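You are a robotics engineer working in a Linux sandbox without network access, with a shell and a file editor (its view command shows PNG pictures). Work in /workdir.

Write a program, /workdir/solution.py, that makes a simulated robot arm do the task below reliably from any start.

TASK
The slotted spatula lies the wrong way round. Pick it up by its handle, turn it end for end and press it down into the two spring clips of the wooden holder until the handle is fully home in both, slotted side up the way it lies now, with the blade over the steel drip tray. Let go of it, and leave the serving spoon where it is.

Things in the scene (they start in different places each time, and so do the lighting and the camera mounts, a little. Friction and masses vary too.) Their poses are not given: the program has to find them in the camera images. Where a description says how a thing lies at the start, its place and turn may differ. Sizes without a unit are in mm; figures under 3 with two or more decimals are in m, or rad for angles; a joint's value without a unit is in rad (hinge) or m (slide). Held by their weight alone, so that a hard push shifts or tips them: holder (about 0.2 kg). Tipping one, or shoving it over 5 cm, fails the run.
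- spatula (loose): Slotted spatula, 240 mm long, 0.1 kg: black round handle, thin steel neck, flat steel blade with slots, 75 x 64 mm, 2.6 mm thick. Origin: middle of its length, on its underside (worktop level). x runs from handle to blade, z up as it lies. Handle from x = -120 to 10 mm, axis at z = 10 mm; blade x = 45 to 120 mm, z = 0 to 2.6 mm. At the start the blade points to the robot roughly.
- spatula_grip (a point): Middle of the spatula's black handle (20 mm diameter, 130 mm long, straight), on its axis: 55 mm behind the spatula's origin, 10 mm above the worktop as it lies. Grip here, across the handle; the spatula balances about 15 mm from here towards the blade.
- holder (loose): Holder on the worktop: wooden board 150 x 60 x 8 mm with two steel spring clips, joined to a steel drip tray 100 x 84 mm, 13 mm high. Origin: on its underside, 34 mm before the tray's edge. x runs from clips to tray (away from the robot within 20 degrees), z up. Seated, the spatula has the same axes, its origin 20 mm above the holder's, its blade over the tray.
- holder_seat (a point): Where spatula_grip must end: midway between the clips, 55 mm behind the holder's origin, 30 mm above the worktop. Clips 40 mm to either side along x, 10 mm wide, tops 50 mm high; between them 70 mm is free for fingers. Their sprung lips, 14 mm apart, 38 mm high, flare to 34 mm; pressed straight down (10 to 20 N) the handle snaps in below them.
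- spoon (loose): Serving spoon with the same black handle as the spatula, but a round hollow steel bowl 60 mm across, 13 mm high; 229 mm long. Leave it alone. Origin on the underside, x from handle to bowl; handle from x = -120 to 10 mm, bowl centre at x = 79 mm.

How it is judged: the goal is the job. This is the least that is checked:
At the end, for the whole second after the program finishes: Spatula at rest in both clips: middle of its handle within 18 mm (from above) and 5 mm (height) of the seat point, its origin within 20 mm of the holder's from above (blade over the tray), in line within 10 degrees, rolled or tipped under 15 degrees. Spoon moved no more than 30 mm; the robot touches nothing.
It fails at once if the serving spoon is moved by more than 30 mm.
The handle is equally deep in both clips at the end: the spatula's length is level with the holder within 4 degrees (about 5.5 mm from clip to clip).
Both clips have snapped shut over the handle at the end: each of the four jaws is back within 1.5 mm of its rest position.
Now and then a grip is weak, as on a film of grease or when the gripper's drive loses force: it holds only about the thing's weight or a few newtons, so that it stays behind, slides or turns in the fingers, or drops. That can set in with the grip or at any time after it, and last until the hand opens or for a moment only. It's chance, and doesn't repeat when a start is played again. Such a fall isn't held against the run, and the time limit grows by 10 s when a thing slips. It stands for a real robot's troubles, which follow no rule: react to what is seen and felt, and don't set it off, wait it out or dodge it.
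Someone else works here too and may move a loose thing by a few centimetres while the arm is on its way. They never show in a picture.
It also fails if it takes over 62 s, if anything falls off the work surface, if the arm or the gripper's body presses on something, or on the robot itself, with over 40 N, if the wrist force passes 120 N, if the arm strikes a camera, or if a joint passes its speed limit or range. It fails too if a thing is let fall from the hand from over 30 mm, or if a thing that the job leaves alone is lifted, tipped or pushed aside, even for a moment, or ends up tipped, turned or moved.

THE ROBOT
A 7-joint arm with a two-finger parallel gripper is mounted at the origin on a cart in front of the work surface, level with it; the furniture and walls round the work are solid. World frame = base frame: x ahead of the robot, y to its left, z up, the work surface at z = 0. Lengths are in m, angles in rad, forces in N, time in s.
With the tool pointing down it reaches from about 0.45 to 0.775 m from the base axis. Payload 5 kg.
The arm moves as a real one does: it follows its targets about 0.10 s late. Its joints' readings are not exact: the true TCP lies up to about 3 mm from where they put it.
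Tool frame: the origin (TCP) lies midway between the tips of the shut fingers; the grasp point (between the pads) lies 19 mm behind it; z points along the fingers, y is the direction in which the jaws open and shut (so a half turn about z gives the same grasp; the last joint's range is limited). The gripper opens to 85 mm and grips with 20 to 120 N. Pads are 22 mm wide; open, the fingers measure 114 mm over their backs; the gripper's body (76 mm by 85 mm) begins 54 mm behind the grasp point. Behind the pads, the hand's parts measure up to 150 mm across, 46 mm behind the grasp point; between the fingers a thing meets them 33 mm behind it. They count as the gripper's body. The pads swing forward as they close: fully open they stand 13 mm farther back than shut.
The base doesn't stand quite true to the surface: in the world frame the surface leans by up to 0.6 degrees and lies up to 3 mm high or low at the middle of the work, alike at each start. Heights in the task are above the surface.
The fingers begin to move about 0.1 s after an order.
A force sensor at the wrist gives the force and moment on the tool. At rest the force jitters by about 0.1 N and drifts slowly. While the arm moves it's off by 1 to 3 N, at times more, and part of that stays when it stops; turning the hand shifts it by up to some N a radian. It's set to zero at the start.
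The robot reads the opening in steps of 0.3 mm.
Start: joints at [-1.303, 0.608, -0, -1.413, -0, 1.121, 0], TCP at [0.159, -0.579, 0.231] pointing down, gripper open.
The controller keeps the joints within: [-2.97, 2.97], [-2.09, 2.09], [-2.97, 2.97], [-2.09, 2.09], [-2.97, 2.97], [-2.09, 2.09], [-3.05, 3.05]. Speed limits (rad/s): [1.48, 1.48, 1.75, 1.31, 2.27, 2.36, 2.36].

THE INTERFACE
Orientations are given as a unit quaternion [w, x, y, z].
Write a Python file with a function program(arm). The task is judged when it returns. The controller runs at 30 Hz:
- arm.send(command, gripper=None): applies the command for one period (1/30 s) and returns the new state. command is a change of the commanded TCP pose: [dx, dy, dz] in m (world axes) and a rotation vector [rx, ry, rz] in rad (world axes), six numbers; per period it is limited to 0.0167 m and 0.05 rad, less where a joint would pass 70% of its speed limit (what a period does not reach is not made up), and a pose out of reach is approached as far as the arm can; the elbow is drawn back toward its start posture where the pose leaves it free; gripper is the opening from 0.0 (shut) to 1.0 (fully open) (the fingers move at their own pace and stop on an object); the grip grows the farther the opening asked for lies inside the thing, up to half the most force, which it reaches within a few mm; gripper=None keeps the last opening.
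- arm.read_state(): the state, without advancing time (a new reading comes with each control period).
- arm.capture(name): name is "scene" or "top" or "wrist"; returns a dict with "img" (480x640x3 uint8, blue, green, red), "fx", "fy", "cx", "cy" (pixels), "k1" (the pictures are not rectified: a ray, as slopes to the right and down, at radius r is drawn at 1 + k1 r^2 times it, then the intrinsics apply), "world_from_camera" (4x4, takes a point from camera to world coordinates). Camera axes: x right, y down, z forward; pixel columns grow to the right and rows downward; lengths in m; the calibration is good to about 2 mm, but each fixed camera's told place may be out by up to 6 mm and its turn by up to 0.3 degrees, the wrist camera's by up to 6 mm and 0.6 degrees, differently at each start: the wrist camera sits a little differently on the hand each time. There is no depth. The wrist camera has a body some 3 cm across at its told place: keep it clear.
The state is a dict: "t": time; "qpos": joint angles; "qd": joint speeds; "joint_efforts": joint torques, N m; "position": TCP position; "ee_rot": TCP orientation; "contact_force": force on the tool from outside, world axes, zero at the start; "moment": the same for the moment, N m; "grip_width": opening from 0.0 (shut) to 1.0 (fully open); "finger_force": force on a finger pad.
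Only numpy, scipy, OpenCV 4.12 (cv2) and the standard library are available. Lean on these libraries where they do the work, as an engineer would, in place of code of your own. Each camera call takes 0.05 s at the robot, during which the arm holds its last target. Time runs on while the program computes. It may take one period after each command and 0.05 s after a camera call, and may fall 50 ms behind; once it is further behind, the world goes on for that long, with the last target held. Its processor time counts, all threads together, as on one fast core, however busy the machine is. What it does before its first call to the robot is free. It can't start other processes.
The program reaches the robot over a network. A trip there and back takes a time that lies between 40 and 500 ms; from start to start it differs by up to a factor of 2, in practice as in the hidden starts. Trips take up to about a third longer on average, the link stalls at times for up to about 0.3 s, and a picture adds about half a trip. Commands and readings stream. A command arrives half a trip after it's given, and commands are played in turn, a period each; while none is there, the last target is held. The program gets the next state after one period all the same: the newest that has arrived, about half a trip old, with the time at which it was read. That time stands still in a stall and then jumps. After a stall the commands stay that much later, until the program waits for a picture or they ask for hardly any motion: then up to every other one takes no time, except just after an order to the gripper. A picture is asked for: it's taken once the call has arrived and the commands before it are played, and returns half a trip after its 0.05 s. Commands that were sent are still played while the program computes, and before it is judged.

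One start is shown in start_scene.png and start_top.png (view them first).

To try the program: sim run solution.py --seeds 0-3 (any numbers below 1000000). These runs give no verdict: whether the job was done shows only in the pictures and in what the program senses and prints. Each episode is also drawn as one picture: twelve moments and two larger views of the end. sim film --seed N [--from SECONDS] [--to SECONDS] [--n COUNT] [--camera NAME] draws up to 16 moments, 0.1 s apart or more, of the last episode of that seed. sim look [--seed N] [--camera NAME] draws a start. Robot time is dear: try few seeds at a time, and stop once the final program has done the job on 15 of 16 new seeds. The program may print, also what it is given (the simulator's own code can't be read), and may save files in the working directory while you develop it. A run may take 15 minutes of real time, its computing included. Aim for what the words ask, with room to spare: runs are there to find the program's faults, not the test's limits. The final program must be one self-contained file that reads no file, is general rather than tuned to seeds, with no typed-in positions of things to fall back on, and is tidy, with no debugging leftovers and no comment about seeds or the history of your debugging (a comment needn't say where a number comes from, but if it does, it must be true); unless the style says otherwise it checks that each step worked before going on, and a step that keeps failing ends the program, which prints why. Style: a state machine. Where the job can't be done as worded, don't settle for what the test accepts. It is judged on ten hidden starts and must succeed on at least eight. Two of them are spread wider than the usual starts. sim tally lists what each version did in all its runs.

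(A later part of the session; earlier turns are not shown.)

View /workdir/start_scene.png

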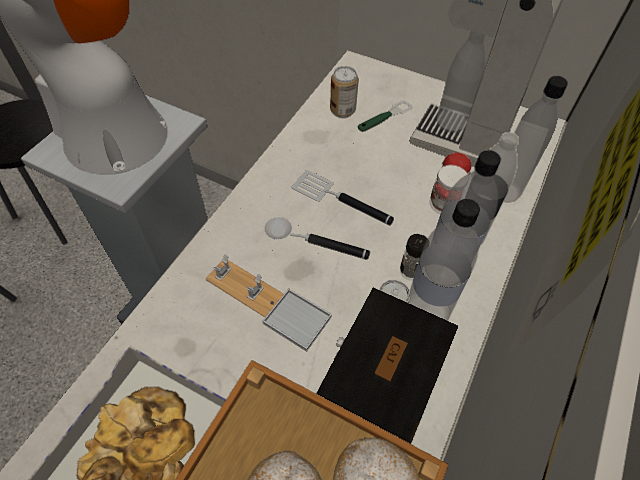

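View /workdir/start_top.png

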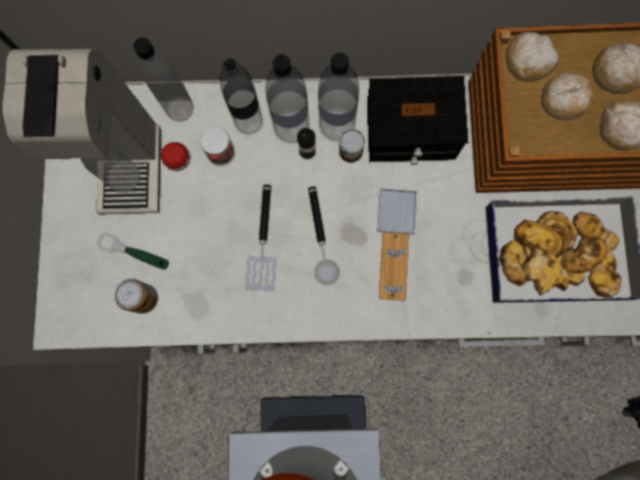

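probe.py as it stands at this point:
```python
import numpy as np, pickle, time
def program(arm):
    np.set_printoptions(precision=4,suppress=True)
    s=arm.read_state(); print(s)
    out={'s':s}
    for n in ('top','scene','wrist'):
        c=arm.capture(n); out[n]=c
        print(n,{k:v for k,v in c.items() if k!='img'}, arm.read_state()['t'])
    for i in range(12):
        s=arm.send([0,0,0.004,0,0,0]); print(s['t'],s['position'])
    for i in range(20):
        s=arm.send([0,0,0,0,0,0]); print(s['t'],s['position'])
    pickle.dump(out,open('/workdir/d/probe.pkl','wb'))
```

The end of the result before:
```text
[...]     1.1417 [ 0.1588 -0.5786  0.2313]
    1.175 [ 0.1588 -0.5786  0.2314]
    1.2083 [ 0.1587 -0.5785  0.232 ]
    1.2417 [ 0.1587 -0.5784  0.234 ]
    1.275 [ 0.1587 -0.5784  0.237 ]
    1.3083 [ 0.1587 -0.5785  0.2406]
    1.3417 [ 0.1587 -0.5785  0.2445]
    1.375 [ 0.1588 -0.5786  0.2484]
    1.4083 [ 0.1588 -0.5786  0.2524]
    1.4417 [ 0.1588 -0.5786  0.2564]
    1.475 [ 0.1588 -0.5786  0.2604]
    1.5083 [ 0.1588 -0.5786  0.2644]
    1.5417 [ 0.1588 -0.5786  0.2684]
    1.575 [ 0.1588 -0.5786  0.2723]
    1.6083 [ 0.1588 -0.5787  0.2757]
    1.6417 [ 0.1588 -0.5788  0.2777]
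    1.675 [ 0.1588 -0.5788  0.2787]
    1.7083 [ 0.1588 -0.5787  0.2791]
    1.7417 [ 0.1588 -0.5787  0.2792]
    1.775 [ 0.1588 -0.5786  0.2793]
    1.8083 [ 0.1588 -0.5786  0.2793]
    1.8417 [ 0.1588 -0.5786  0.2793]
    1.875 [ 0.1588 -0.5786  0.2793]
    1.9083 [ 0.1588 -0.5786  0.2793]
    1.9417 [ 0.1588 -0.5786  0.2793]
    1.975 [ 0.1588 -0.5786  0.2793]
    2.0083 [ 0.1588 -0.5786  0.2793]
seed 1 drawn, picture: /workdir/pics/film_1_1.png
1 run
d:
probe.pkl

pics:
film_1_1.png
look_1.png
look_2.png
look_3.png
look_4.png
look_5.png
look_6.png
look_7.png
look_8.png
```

```bash
cd /workdir; cat > r.py <<'E'
import cv2,numpy as np,pickle
d=pickle.load(open('d/probe.pkl','rb'))
def proj(c,P):
    T=c['world_from_camera'];p=(P-T[:3,3])@T[:3,:3];s=p[...,:2]/p[...,2:]
    s=s*(1+c['k1']*(s**2).sum(-1,keepdims=True));return s*[c['fx'],c['fy']]+[c['cx'],c['cy']]
o=[]
for n in('top','scene'):
    X,Y=np.meshgrid(np.arange(1.0,0.3,-.001),np.arange(.6,-.6,-.001),indexing='ij')
    uv=proj(d[n],np.dstack([X,Y,0*X+.005])).astype('f')
    im=cv2.remap(d[n]['img'],uv,None,cv2.INTER_CUBIC)
    for k in range(0,1200,100): cv2.line(im,(k,0),(k,700),(0,0,255),1);cv2.putText(im,f'{.6-k/1000:.1f}',(k,690),0,.4,(0,255,255))
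    for k in range(0,700,100): cv2.line(im,(0,k),(1200,k),(0,0,255),1);cv2.putText(im,f'{1-k/1000:.1f}',(0,k),0,.4,(0,255,255))
    o.append(im)
cv2.imwrite('m.png',np.vstack(o))
E
python3 r.py
```

View /workdir/m.png

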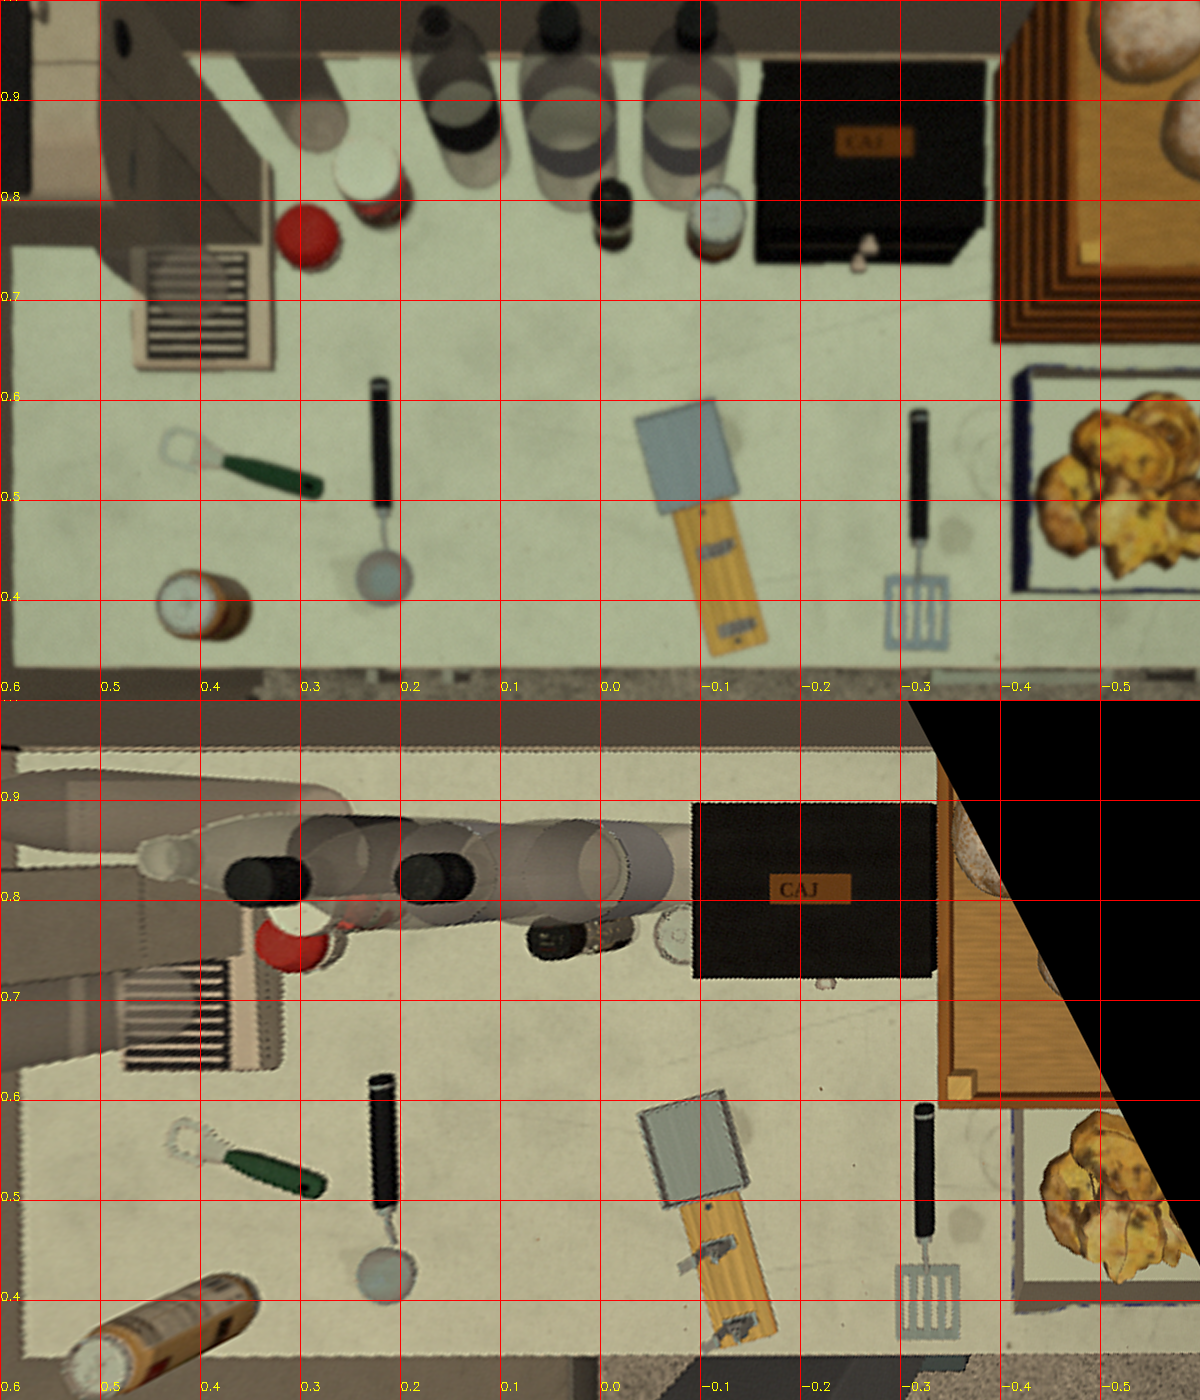

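```bash
cd /workdir; cat > probe2.py <<'E'
import numpy as np, pickle
from scipy.spatial.transform import Rotation as R
def program(arm):
    np.set_printoptions(precision=4,suppress=True,linewidth=200)
    s=arm.read_state(); p=np.array(s['position']); yaw=-1.303; shots=[]; log=[]
    def send(c,g=None):
        s=arm.send(c,g); log.append((p.copy(),s)); return s
    def go(q,y,v=.3,g=None):
        nonlocal p,yaw
        q=np.array(q,float); p0=p.copy(); y0=yaw
        n=int(max(np.linalg.norm(q-p)/v*1.5,abs(y-yaw)/1.2*1.5,.2)*30)+1
        for i in range(1,n+1):
            u=i/n;u=u*u*(3-2*u); pn=p0+(q-p0)*u; yn=y0+(y-y0)*u
            d=[*(pn-p),0,0,yn-yaw]; p=pn;yaw=yn; send(d,g)
    def wait(n,g=None):
        for i in range(n): s=send([0]*6,g)
        return s
    def shot(tag,cams=('wrist',)):
        wait(10)
        for n in cams:
            c=arm.capture(n); s=arm.read_state(); shots.append((tag,n,c,s))
        print(tag,s['t'],s['position']-p,s['qpos'],s['contact_force'],s['moment'],s['grip_width'],s['finger_force'])
    G=np.array([.527,-.321])
    go([.42,-.40,.25],-1.2); go([*G,.16],-3.14); shot('B160')
    go([*G,.07],-3.14); shot('B70')
    wait(15,.55); shot('B70n')
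    go([*G,.015],-3.14,.1); shot('B15')
    for i in range(200):
        p[2]-=.00013; s=send([0,0,-.00013,0,0,0])
        if s['contact_force'][2]>1 or i%20==0: print(s['t'],p[2],s['position'][2],s['contact_force'])
        if s['contact_force'][2]>12: break
    z=s['position'][2]
    for i in range(12):
        s=wait(1); print(s['t'],p[2],s['position'][2],s['contact_force'])
    go([*G,z+.006],-3.14,.1); shot('pre')
    for i in range(30):
        s=wait(1,0.); print(s['t'],s['grip_width'],s['finger_force'],s['contact_force'])
    shot('gripped')
    go([*G,.09],-3.14,.15); shot('lifted')
    S=np.array([.415,-.124])
    go([.53,-.124,.09],-3.14);go([.53,-.124,.09],.3); go([*S,.09],.3); shot('H90',('wrist','scene','top'))
    go([*S,.06],.3); shot('H60',('wrist','scene'))
    pickle.dump((shots,log),open('/workdir/d/probe2.pkl','wb'))
E
sim run probe2.py --seeds 1; python3 -c "
import pickle,cv2,numpy as np
sh,_=pickle.load(open('d/probe2.pkl','rb'))
im=[c['img'] for t,n,c,s in sh]; print([(t,n) for t,n,c,s in sh])
cv2.imwrite('m.png',np.vstack([np.hstack(im[i:i+3]) for i in range(0,12,3)]))"
```

View /workdir/m.png

```text
seed 1: ran (28.11 s)
  peaks (forces smoothed over 0.04 s; joint_speed as a share of its limit): {'wrist_N': 46.11, 'joint_speed': 0.63}
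  printed:
    B160 4.625 [-0. -0.  0.] [-0.4175  0.7363 -0.2035 -1.4086  0.1607  1.0128  2.4852] [-5.0129  1.4193 -0.138 ] [0.0071 0.0247 0.0054] 0.9990163934426229 0.0
    B70 5.7833 [-0. -0.  0.] [-0.4603  0.8623 -0.1354 -1.4381  0.1369  0.8504  2.5007] [-4.9028  1.3759  0.1006] [0.0157 0.0368 0.0069] 0.9990163934426229 0.0
    B70n 6.9833 [-0. -0.  0.] [-0.4833  0.8603 -0.0994 -1.4381  0.1004  0.8482  2.5252] [-5.1112  1.4115 -0.0165] [ 0.0133  0.0362 -0.0065] 0.5514051522248243 0.0
    B15 8.5083 [-0. -0.  0.] [-0.509   0.9506 -0.0595 -1.4321  0.0702  0.7609  2.5456] [-4.8526  1.498   0.3433] [0.0137 0.0351 0.0036] 0.5514051522248243 0.0
    8.5417 0.01487 0.01500282297663624 [-4.9259  1.7261  0.1343]
    9.2083 0.012270000000000001 0.013440259812121224 [-4.8961  1.4303  0.4912]
    9.875 0.009670000000000003 0.01083991477859082 [-4.9634  1.5673  0.3654]
    10.5417 0.007070000000000005 0.008238016245499594 [-4.8066  1.4554  0.0882]
    11.2083 0.004470000000000007 0.005639189748627468 [-4.6995  1.4669  0.2821]
    11.875 0.0018700000000000088 0.003037445573564262 [-4.8956  1.275   0.048 ]
    12.5417 -0.0007299999999999907 0.00043921666208991336 [-5.0019  1.4692  0.3559]
    13.2083 -0.0033299999999999892 -0.0021619976667484678 [-4.9142  1.4781  0.5679]
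    13.4083 -0.004109999999999989 -0.0029420545723926016 [-5.0125  1.4487  1.7301]
    13.4417 -0.004239999999999989 -0.00301863362245252 [-6.3002  2.1116  6.9823]
    13.475 -0.0043699999999999885 -0.0030640715400895996 [-7.2361  2.7158 10.6911]
    13.5083 -0.004499999999999988 -0.00310696193735634 [-8.0509  3.3657 14.4866]
    13.5417 -0.004499999999999988 -0.0031438157120792024 [-8.8455  3.7938 17.8418]
    13.575 -0.004499999999999988 -0.0031848316433041486 [-9.8073  4.2045 21.2858]
    13.6083 -0.004499999999999988 -0.003224639529266913 [-10.5457   4.6451  24.9624]
    13.6417 -0.004499999999999988 -0.0032641470796654186 [-11.694    5.2773  28.771 ]
    13.675 -0.004499999999999988 -0.0032970047811559933 [-12.8223   5.7695  32.857 ]
    13.7083 -0.004499999999999988 -0.003332280847300348 [-13.8925   6.4508  36.5902]
    13.7417 -0.004499999999999988 -0.0033644106774501255 [-14.8049   7.0176  40.6989]
    13.775 -0.004499999999999988 -0.0033885832563626504 [-15.7248   7.728   43.2194]
    13.8083 -0.004499999999999988 -0.00339235185213076 [-16.0562   7.8088  43.9779]
    13.8417 -0.004499999999999988 -0.0033929064671596836 [-16.2173   7.8812  44.081 ]
    13.875 -0.004499999999999988 -0.0033954359928088373 [-16.1838   7.8583  44.4481]
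    13.9083 -0.004499999999999988 -0.0033911637659108616 [-16.1843   7.8995  44.3811]
    pre 14.8333 [-0. -0.  0.] [-0.5429  0.971  -0.0066 -1.4284  0.008   0.7422  2.5875] [-4.8935  1.609  -0.218 ] [0.0208 0.0292 0.0056] 0.5514051522248243 0.0
    14.8667 0.5514051522248243 0.0 [-5.0263  1.6123 -0.3466]
    14.9 0.5514051522248243 0.0 [-4.9207  1.7141 -0.289 ]
    14.9333 0.5514051522248243 0.0 [-4.9852  1.7082 -0.1728]
    14.9667 0.5514051522248243 0.0 [-4.9095  1.6477 -0.2811]
    15.0 0.5514051522248243 0.0 [-4.8651  1.5638 -0.2606]
    15.0333 0.5514051522248243 0.0 [-4.9248  1.5966 -0.1619]
    15.0667 0.5514051522248243 0.0 [-4.9147  1.6625 -0.1785]
    15.1 0.5514051522248243 0.0 [-4.8566  1.4113 -0.1797]
    15.1333 0.5514051522248243 0.0 [-4.8538  1.6407 -0.1417]
    15.1667 0.5092388758782201 0.0 [-4.9882  1.6057 -0.2819]
    15.2 0.4540983606557377 0.0 [-4.8295  1.5111 -0.3411]
    15.2333 0.39571428571428574 0.0 [-5.0086  1.65   -0.1091]
    15.2667 0.3373302107728337 0.0 [-5.034   1.6908 -0.1833]
    15.3 0.2789461358313817 0.0 [-5.6382  1.425  -0.1247]
    15.3333 0.22056206088992975 24.121213853359222 [-6.2998  1.4249 11.9466]
    15.3667 0.20758782201405152 58.86971354484558 [-6.2093  1.959   7.2991]
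    15.4 0.20758782201405152 58.782894015312195 [-5.6654  1.79    6.9727]
    15.4333 0.20758782201405152 58.79118740558624 [-5.7454  1.712   7.2982]
    15.4667 0.20758782201405152 58.79019856452942 [-5.7167  1.7092  7.1307]
    15.5 0.20758782201405152 58.789955377578735 [-5.7611  1.6753  7.0345]
    15.5333 0.20758782201405152 58.7904953956604 [-5.7848  1.7703  7.0078]
    15.5667 0.20758782201405152 58.79021465778351 [-5.8027  1.7661  7.0486]
    15.6 0.20758782201405152 58.789790868759155 [-5.7645  1.668   7.0615]
    15.6333 0.20758782201405152 58.78966748714447 [-5.757   1.7022  6.9585]
    15.6667 0.20758782201405152 58.790207505226135 [-5.8296  1.7058  7.0454]
    15.7 0.20758782201405152 58.791730999946594 [-5.7401  1.5707  6.9739]
    15.7333 0.20758782201405152 58.79148066043854 [-5.6896  1.8377  7.0833]
    15.7667 0.20758782201405152 58.791693449020386 [-5.6654  1.7959  7.0756]
    15.8 0.20758782201405152 58.79173278808594 [-5.6887  1.7474  6.9962]
    15.8333 0.20758782201405152 58.79129111766815 [-5.7768  1.775   7.209 ]
    gripped 16.525 [ 0.0001 -0.0001  0.0002] [-0.5445  0.9707 -0.0041 -1.4282  0.0049  0.7424  2.5896] [-5.7718  1.765   6.91  ] [0.0597 0.2424 0.0498] 0.20758782201405152 58.79288613796234
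    lifted 18.1167 [-0.  0. -0.] [-0.5452  0.8266 -0.0029 -1.4358  0.0028  0.8792  2.591 ] [-4.673   1.7428 -1.2998] [ 0.0142  0.0146 -0.0071] 0.20758782201405152 58.53601813316345
    H90 25.4417 [-0.  0. -0.] [-0.5769  0.5549  0.3478 -2.0267 -0.3183  0.6112 -0.3144] [ 0.7711  4.807  -1.2206] [0.0239 0.0145 0.0831] 0.20758782201405152 58.54508936405182
    H60 26.7083 [-0.  0. -0.] [-0.5323  0.6172  0.2936 -2.0296 -0.3319  0.5398 -0.3031] [ 0.5906  4.4202 -1.2756] [0.0307 0.0121 0.0739] 0.20758782201405152 58.55073630809784
seed 1 drawn, picture: /workdir/pics/film_2_1.png
1 run
[('B160', 'wrist'), ('B70', 'wrist'), ('B70n', 'wrist'), ('B15', 'wrist'), ('pre', 'wrist'), ('gripped', 'wrist'), ('lifted', 'wrist'), ('H90', 'wrist'), ('H90', 'scene'), ('H90', 'top'), ('H60', 'wrist'), ('H60', 'scene')]
```

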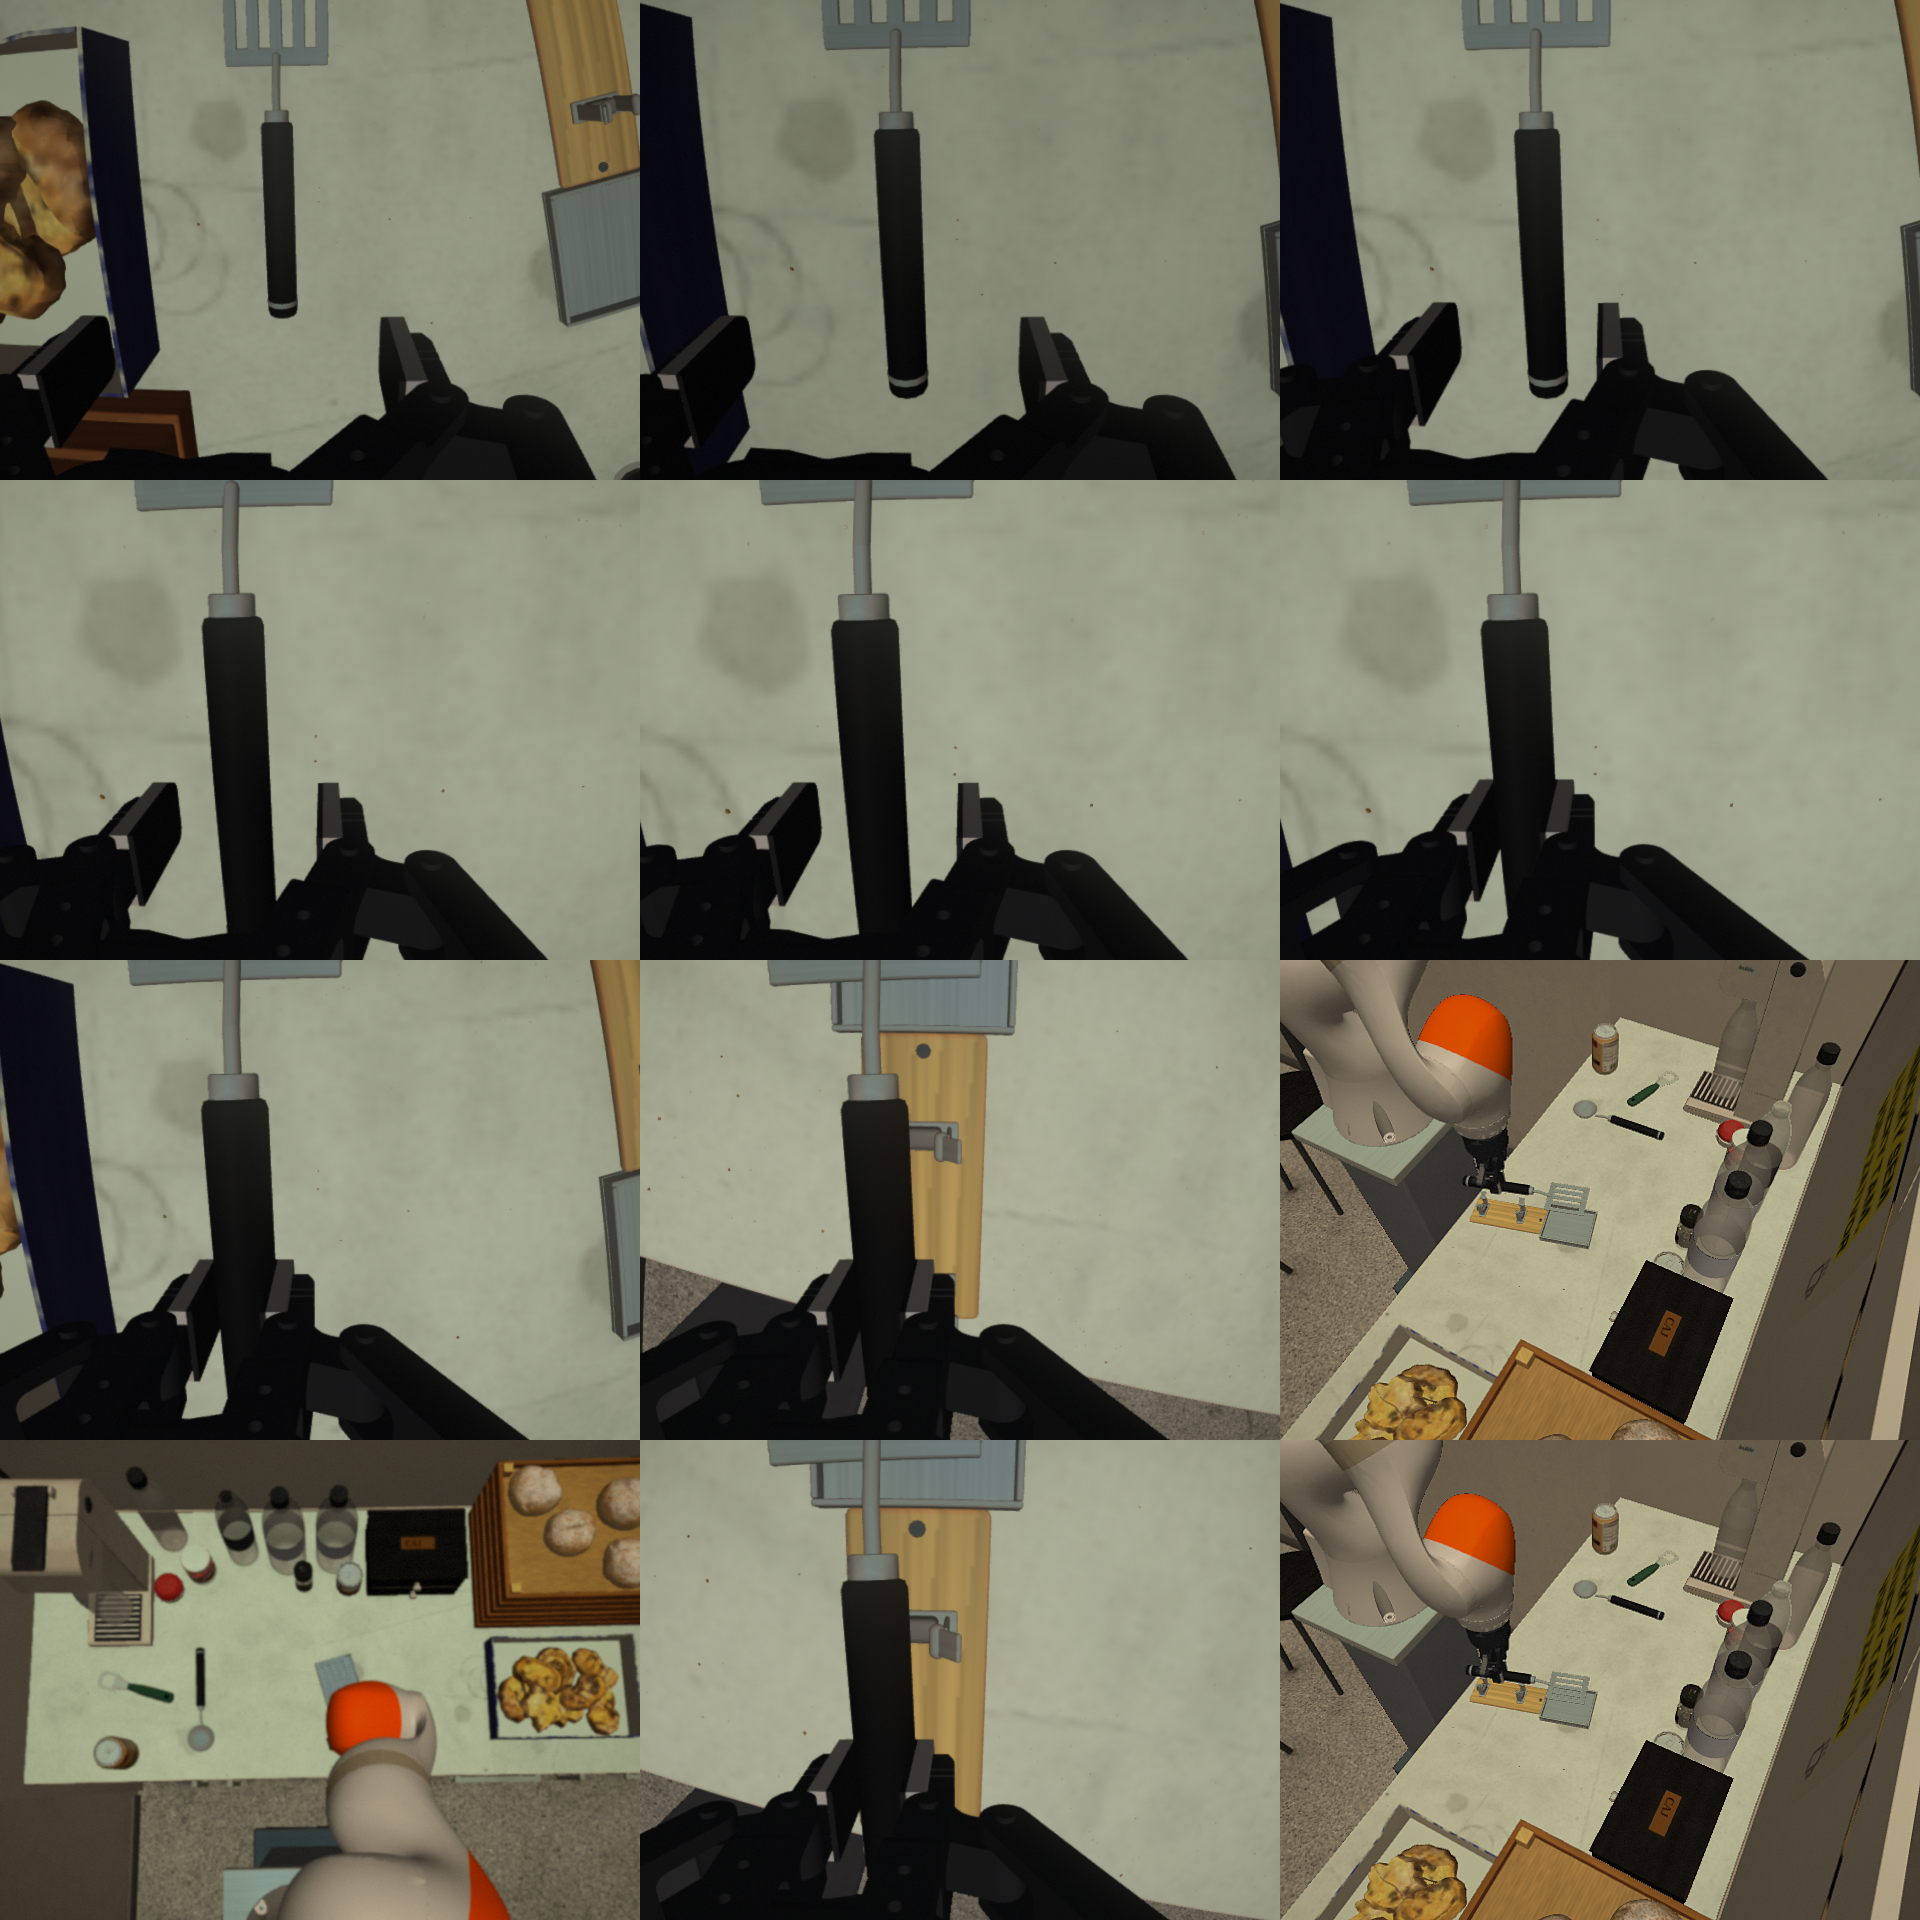

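```bash
cd /workdir; cat > r.py <<'E'
import cv2,numpy as np,pickle
from scipy.spatial.transform import Rotation as R
np.set_printoptions(precision=4,suppress=True)
sh,_=pickle.load(open('d/probe2.pkl','rb'))
def proj(c,P):
    T=c['world_from_camera'];p=(P-T[:3,3])@T[:3,:3];s=p[...,:2]/p[...,2:]
    s=s*(1+c['k1']*(s**2).sum(-1,keepdims=True));return s*[c['fx'],c['fy']]+[c['cx'],c['cy']]
def tool(s):
    T=np.eye(4);T[:3,:3]=R.from_quat(s['ee_rot'],scalar_first=True).as_matrix();T[:3,3]=s['position'];return T
for t,n,c,s in sh[:2]+sh[7:8]: print(np.linalg.inv(tool(s))@c['world_from_camera'])
g=lambda im:(255*(im/255.)**.55).astype('u1')
z=lambda i,x,y,w,h,k:cv2.resize(g(sh[i][2]['img'])[y:y+h,x:x+w],None,fx=k,fy=k,interpolation=cv2.INTER_CUBIC)
a=np.hstack([z(1,0,290,160,160,4),z(1,340,290,160,160,4),z(1,190,290,160,160,4)])
b=np.hstack([z(1,175,0,160,160,4),z(10,190,30,213,213,3.005)[:640,:640],z(0,480,40,160,160,4)])
cv2.imwrite('m.png',np.vstack([a,b]))
E
python3 r.py
```

View /workdir/m.png

```text
[[ 0.     -0.9614 -0.275   0.0695]
 [ 1.     -0.0001  0.0005  0.022 ]
 [-0.0005 -0.275   0.9614 -0.1429]
 [ 0.      0.      0.      1.    ]]
[[ 0.     -0.9614 -0.275   0.0695]
 [ 1.     -0.0001  0.0005  0.022 ]
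 [-0.0005 -0.275   0.9614 -0.1429]
 [ 0.      0.      0.      1.    ]]
[[ 0.0001 -0.9614 -0.275   0.0695]
 [ 1.     -0.0001  0.0005  0.0219]
 [-0.0005 -0.275   0.9614 -0.1429]
 [ 0.      0.      0.      1.    ]]
```

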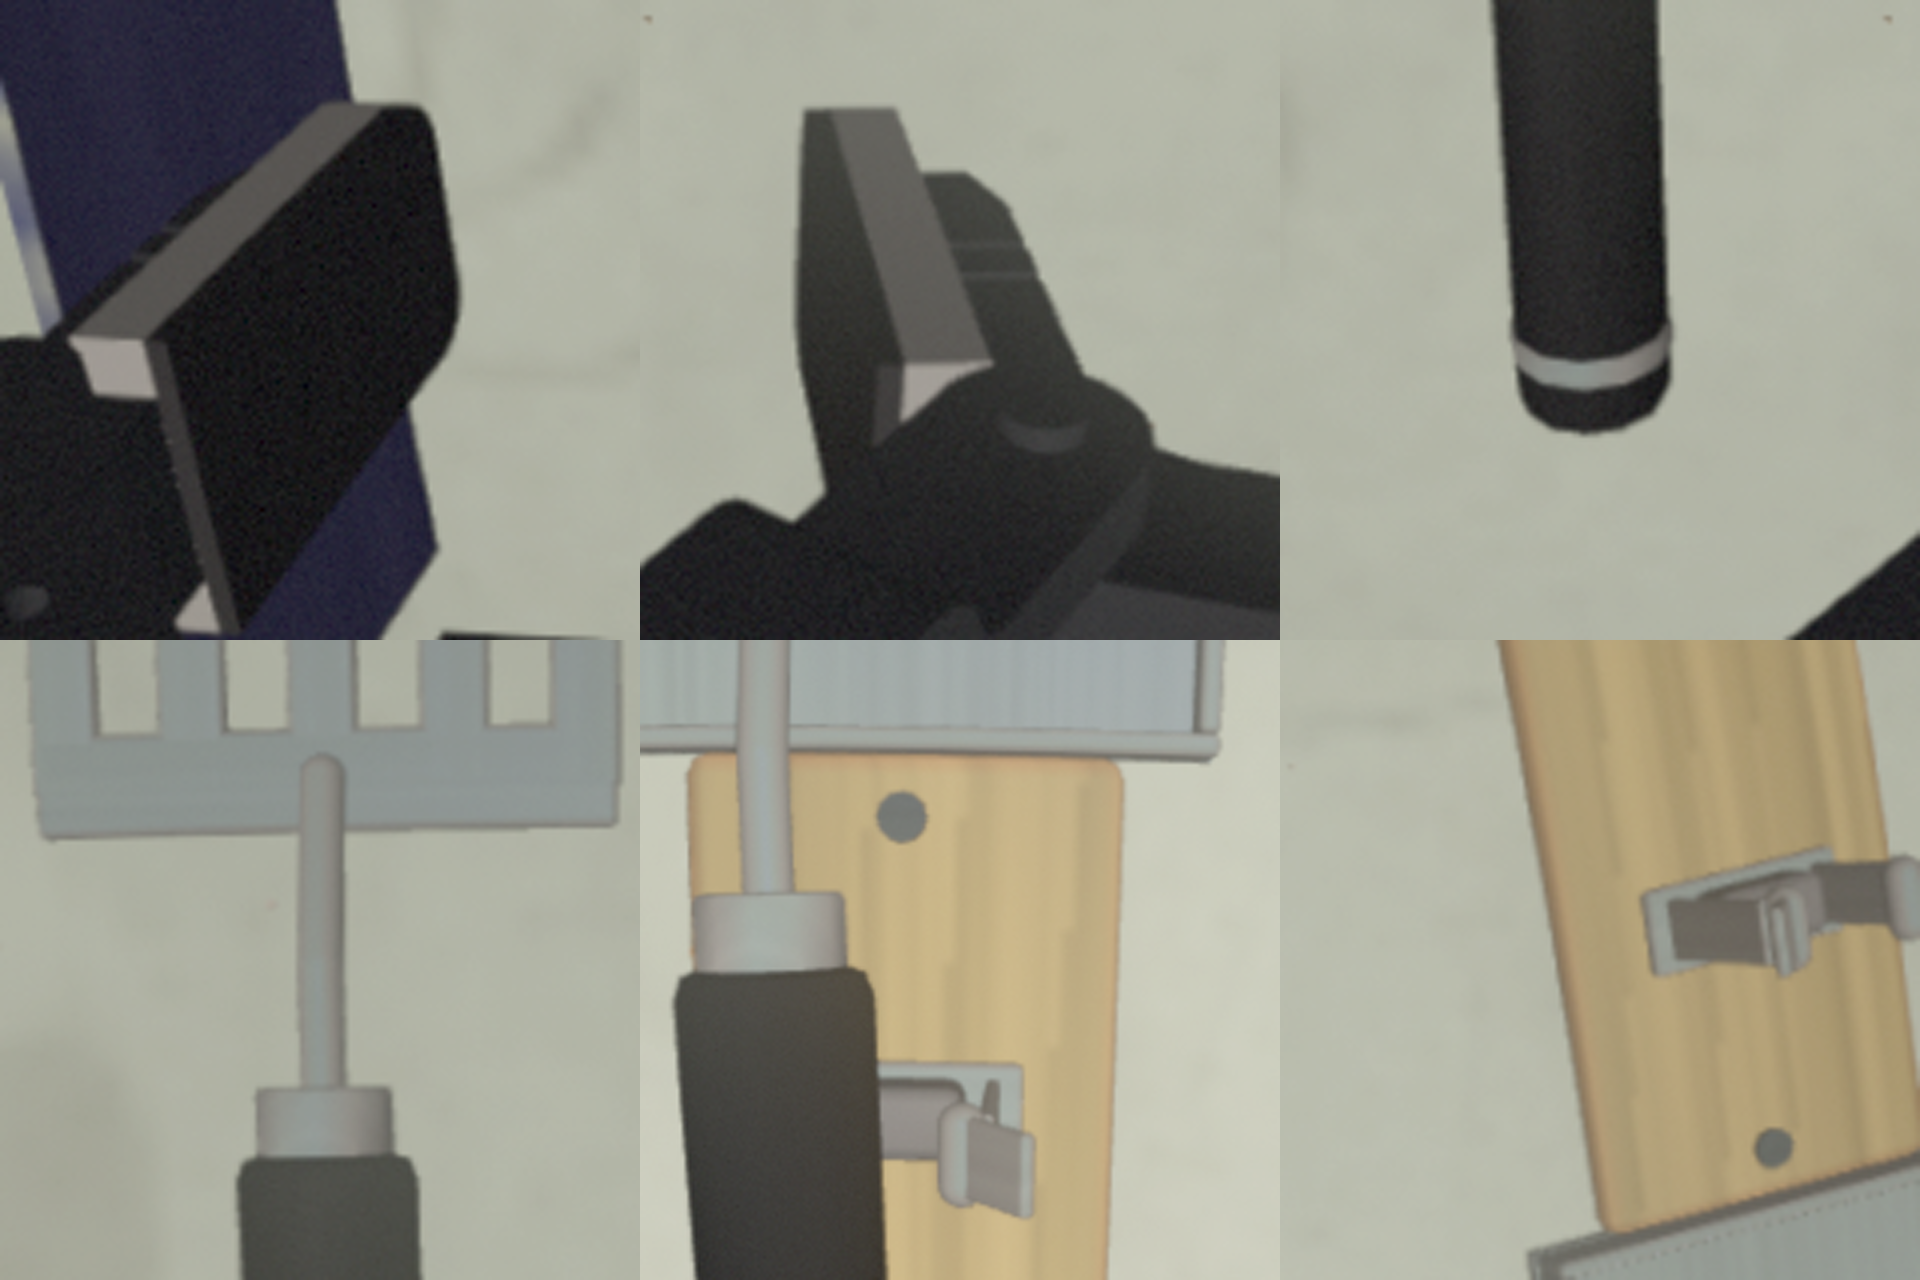

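```bash
cd /workdir; cat > r2.py <<'E'
exec(open('r.py').read().split("for t,n,c,s in sh[:2]")[0])
from scipy.optimize import least_squares
from scipy.ndimage import map_coordinates as mc
def ray(c,uv):
    d=(np.array(uv,float)-[c['cx'],c['cy']])/c['fx'];s=d.copy()
    for _ in range(20): s=d/(1+c['k1']*(s@s))
    return c['world_from_camera'][:3,:3]@np.r_[s,1]
def hit(c,uv,z):
    r=ray(c,uv);o=c['world_from_camera'][:3,3];return o+r*(z-o[2])/r[2]
# rectified close-ups
out=[]
for i,z in((0,.0026),(1,.0026),(1,.010),(3,.010)):
    c=sh[i][2];X,Y=np.meshgrid(np.arange(.36,.61,.00025),np.arange(-.37,-.27,.00025),indexing='ij')
    im=cv2.remap(c['img'],proj(c,np.dstack([X,Y,0*X+z])).astype('f'),None,cv2.INTER_CUBIC)
    im=(255*(im/255.)**.6).astype('u1')
    for k in range(0,1000,40): cv2.line(im,(0,k),(30,k),(0,0,255));cv2.putText(im,str(360+k//4),(30,k+4),0,.4,(0,0,255))
    for k in range(0,400,40): cv2.line(im,(k,0),(k,20),(0,0,255))
    out.append(im)
c=sh[7][2];a=.3;X,Y=np.meshgrid(np.arange(.15,-.1,-.00025)[:1000],np.arange(.05,-.05,-.00025),indexing='ij')
P=np.dstack([.415+X*np.cos(a)-Y*np.sin(a),-.124+X*np.sin(a)+Y*np.cos(a),0*X+.008])
im=cv2.remap(c['img'],proj(c,P).astype('f'),None,cv2.INTER_CUBIC)
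for k in range(0,1000,40): cv2.line(im,(0,k),(30,k),(0,0,255));cv2.putText(im,str(150-k//4),(30,k+4),0,.4,(0,0,255))
out.append(im)
cv2.imwrite('m.png',np.hstack([o[:1000,:400] for o in out]))
E
python3 r2.py; for s in 2 3 4 5 6 7; do sim look --seed $s --camera wrist; done;python3 -c "
import cv2,numpy as np
im=[cv2.imread(f'pics/look_{i}.png') for i in range(9,15)]
cv2.imwrite('m2.png',np.vstack([np.hstack(im[0:3]),np.hstack(im[3:6])]))
"
```

View /workdir/m.png

View /workdir/m2.png

```text
picture: /workdir/pics/look_9.png
picture: /workdir/pics/look_10.png
picture: /workdir/pics/look_11.png
picture: /workdir/pics/look_12.png
picture: /workdir/pics/look_13.png
picture: /workdir/pics/look_14.png
```

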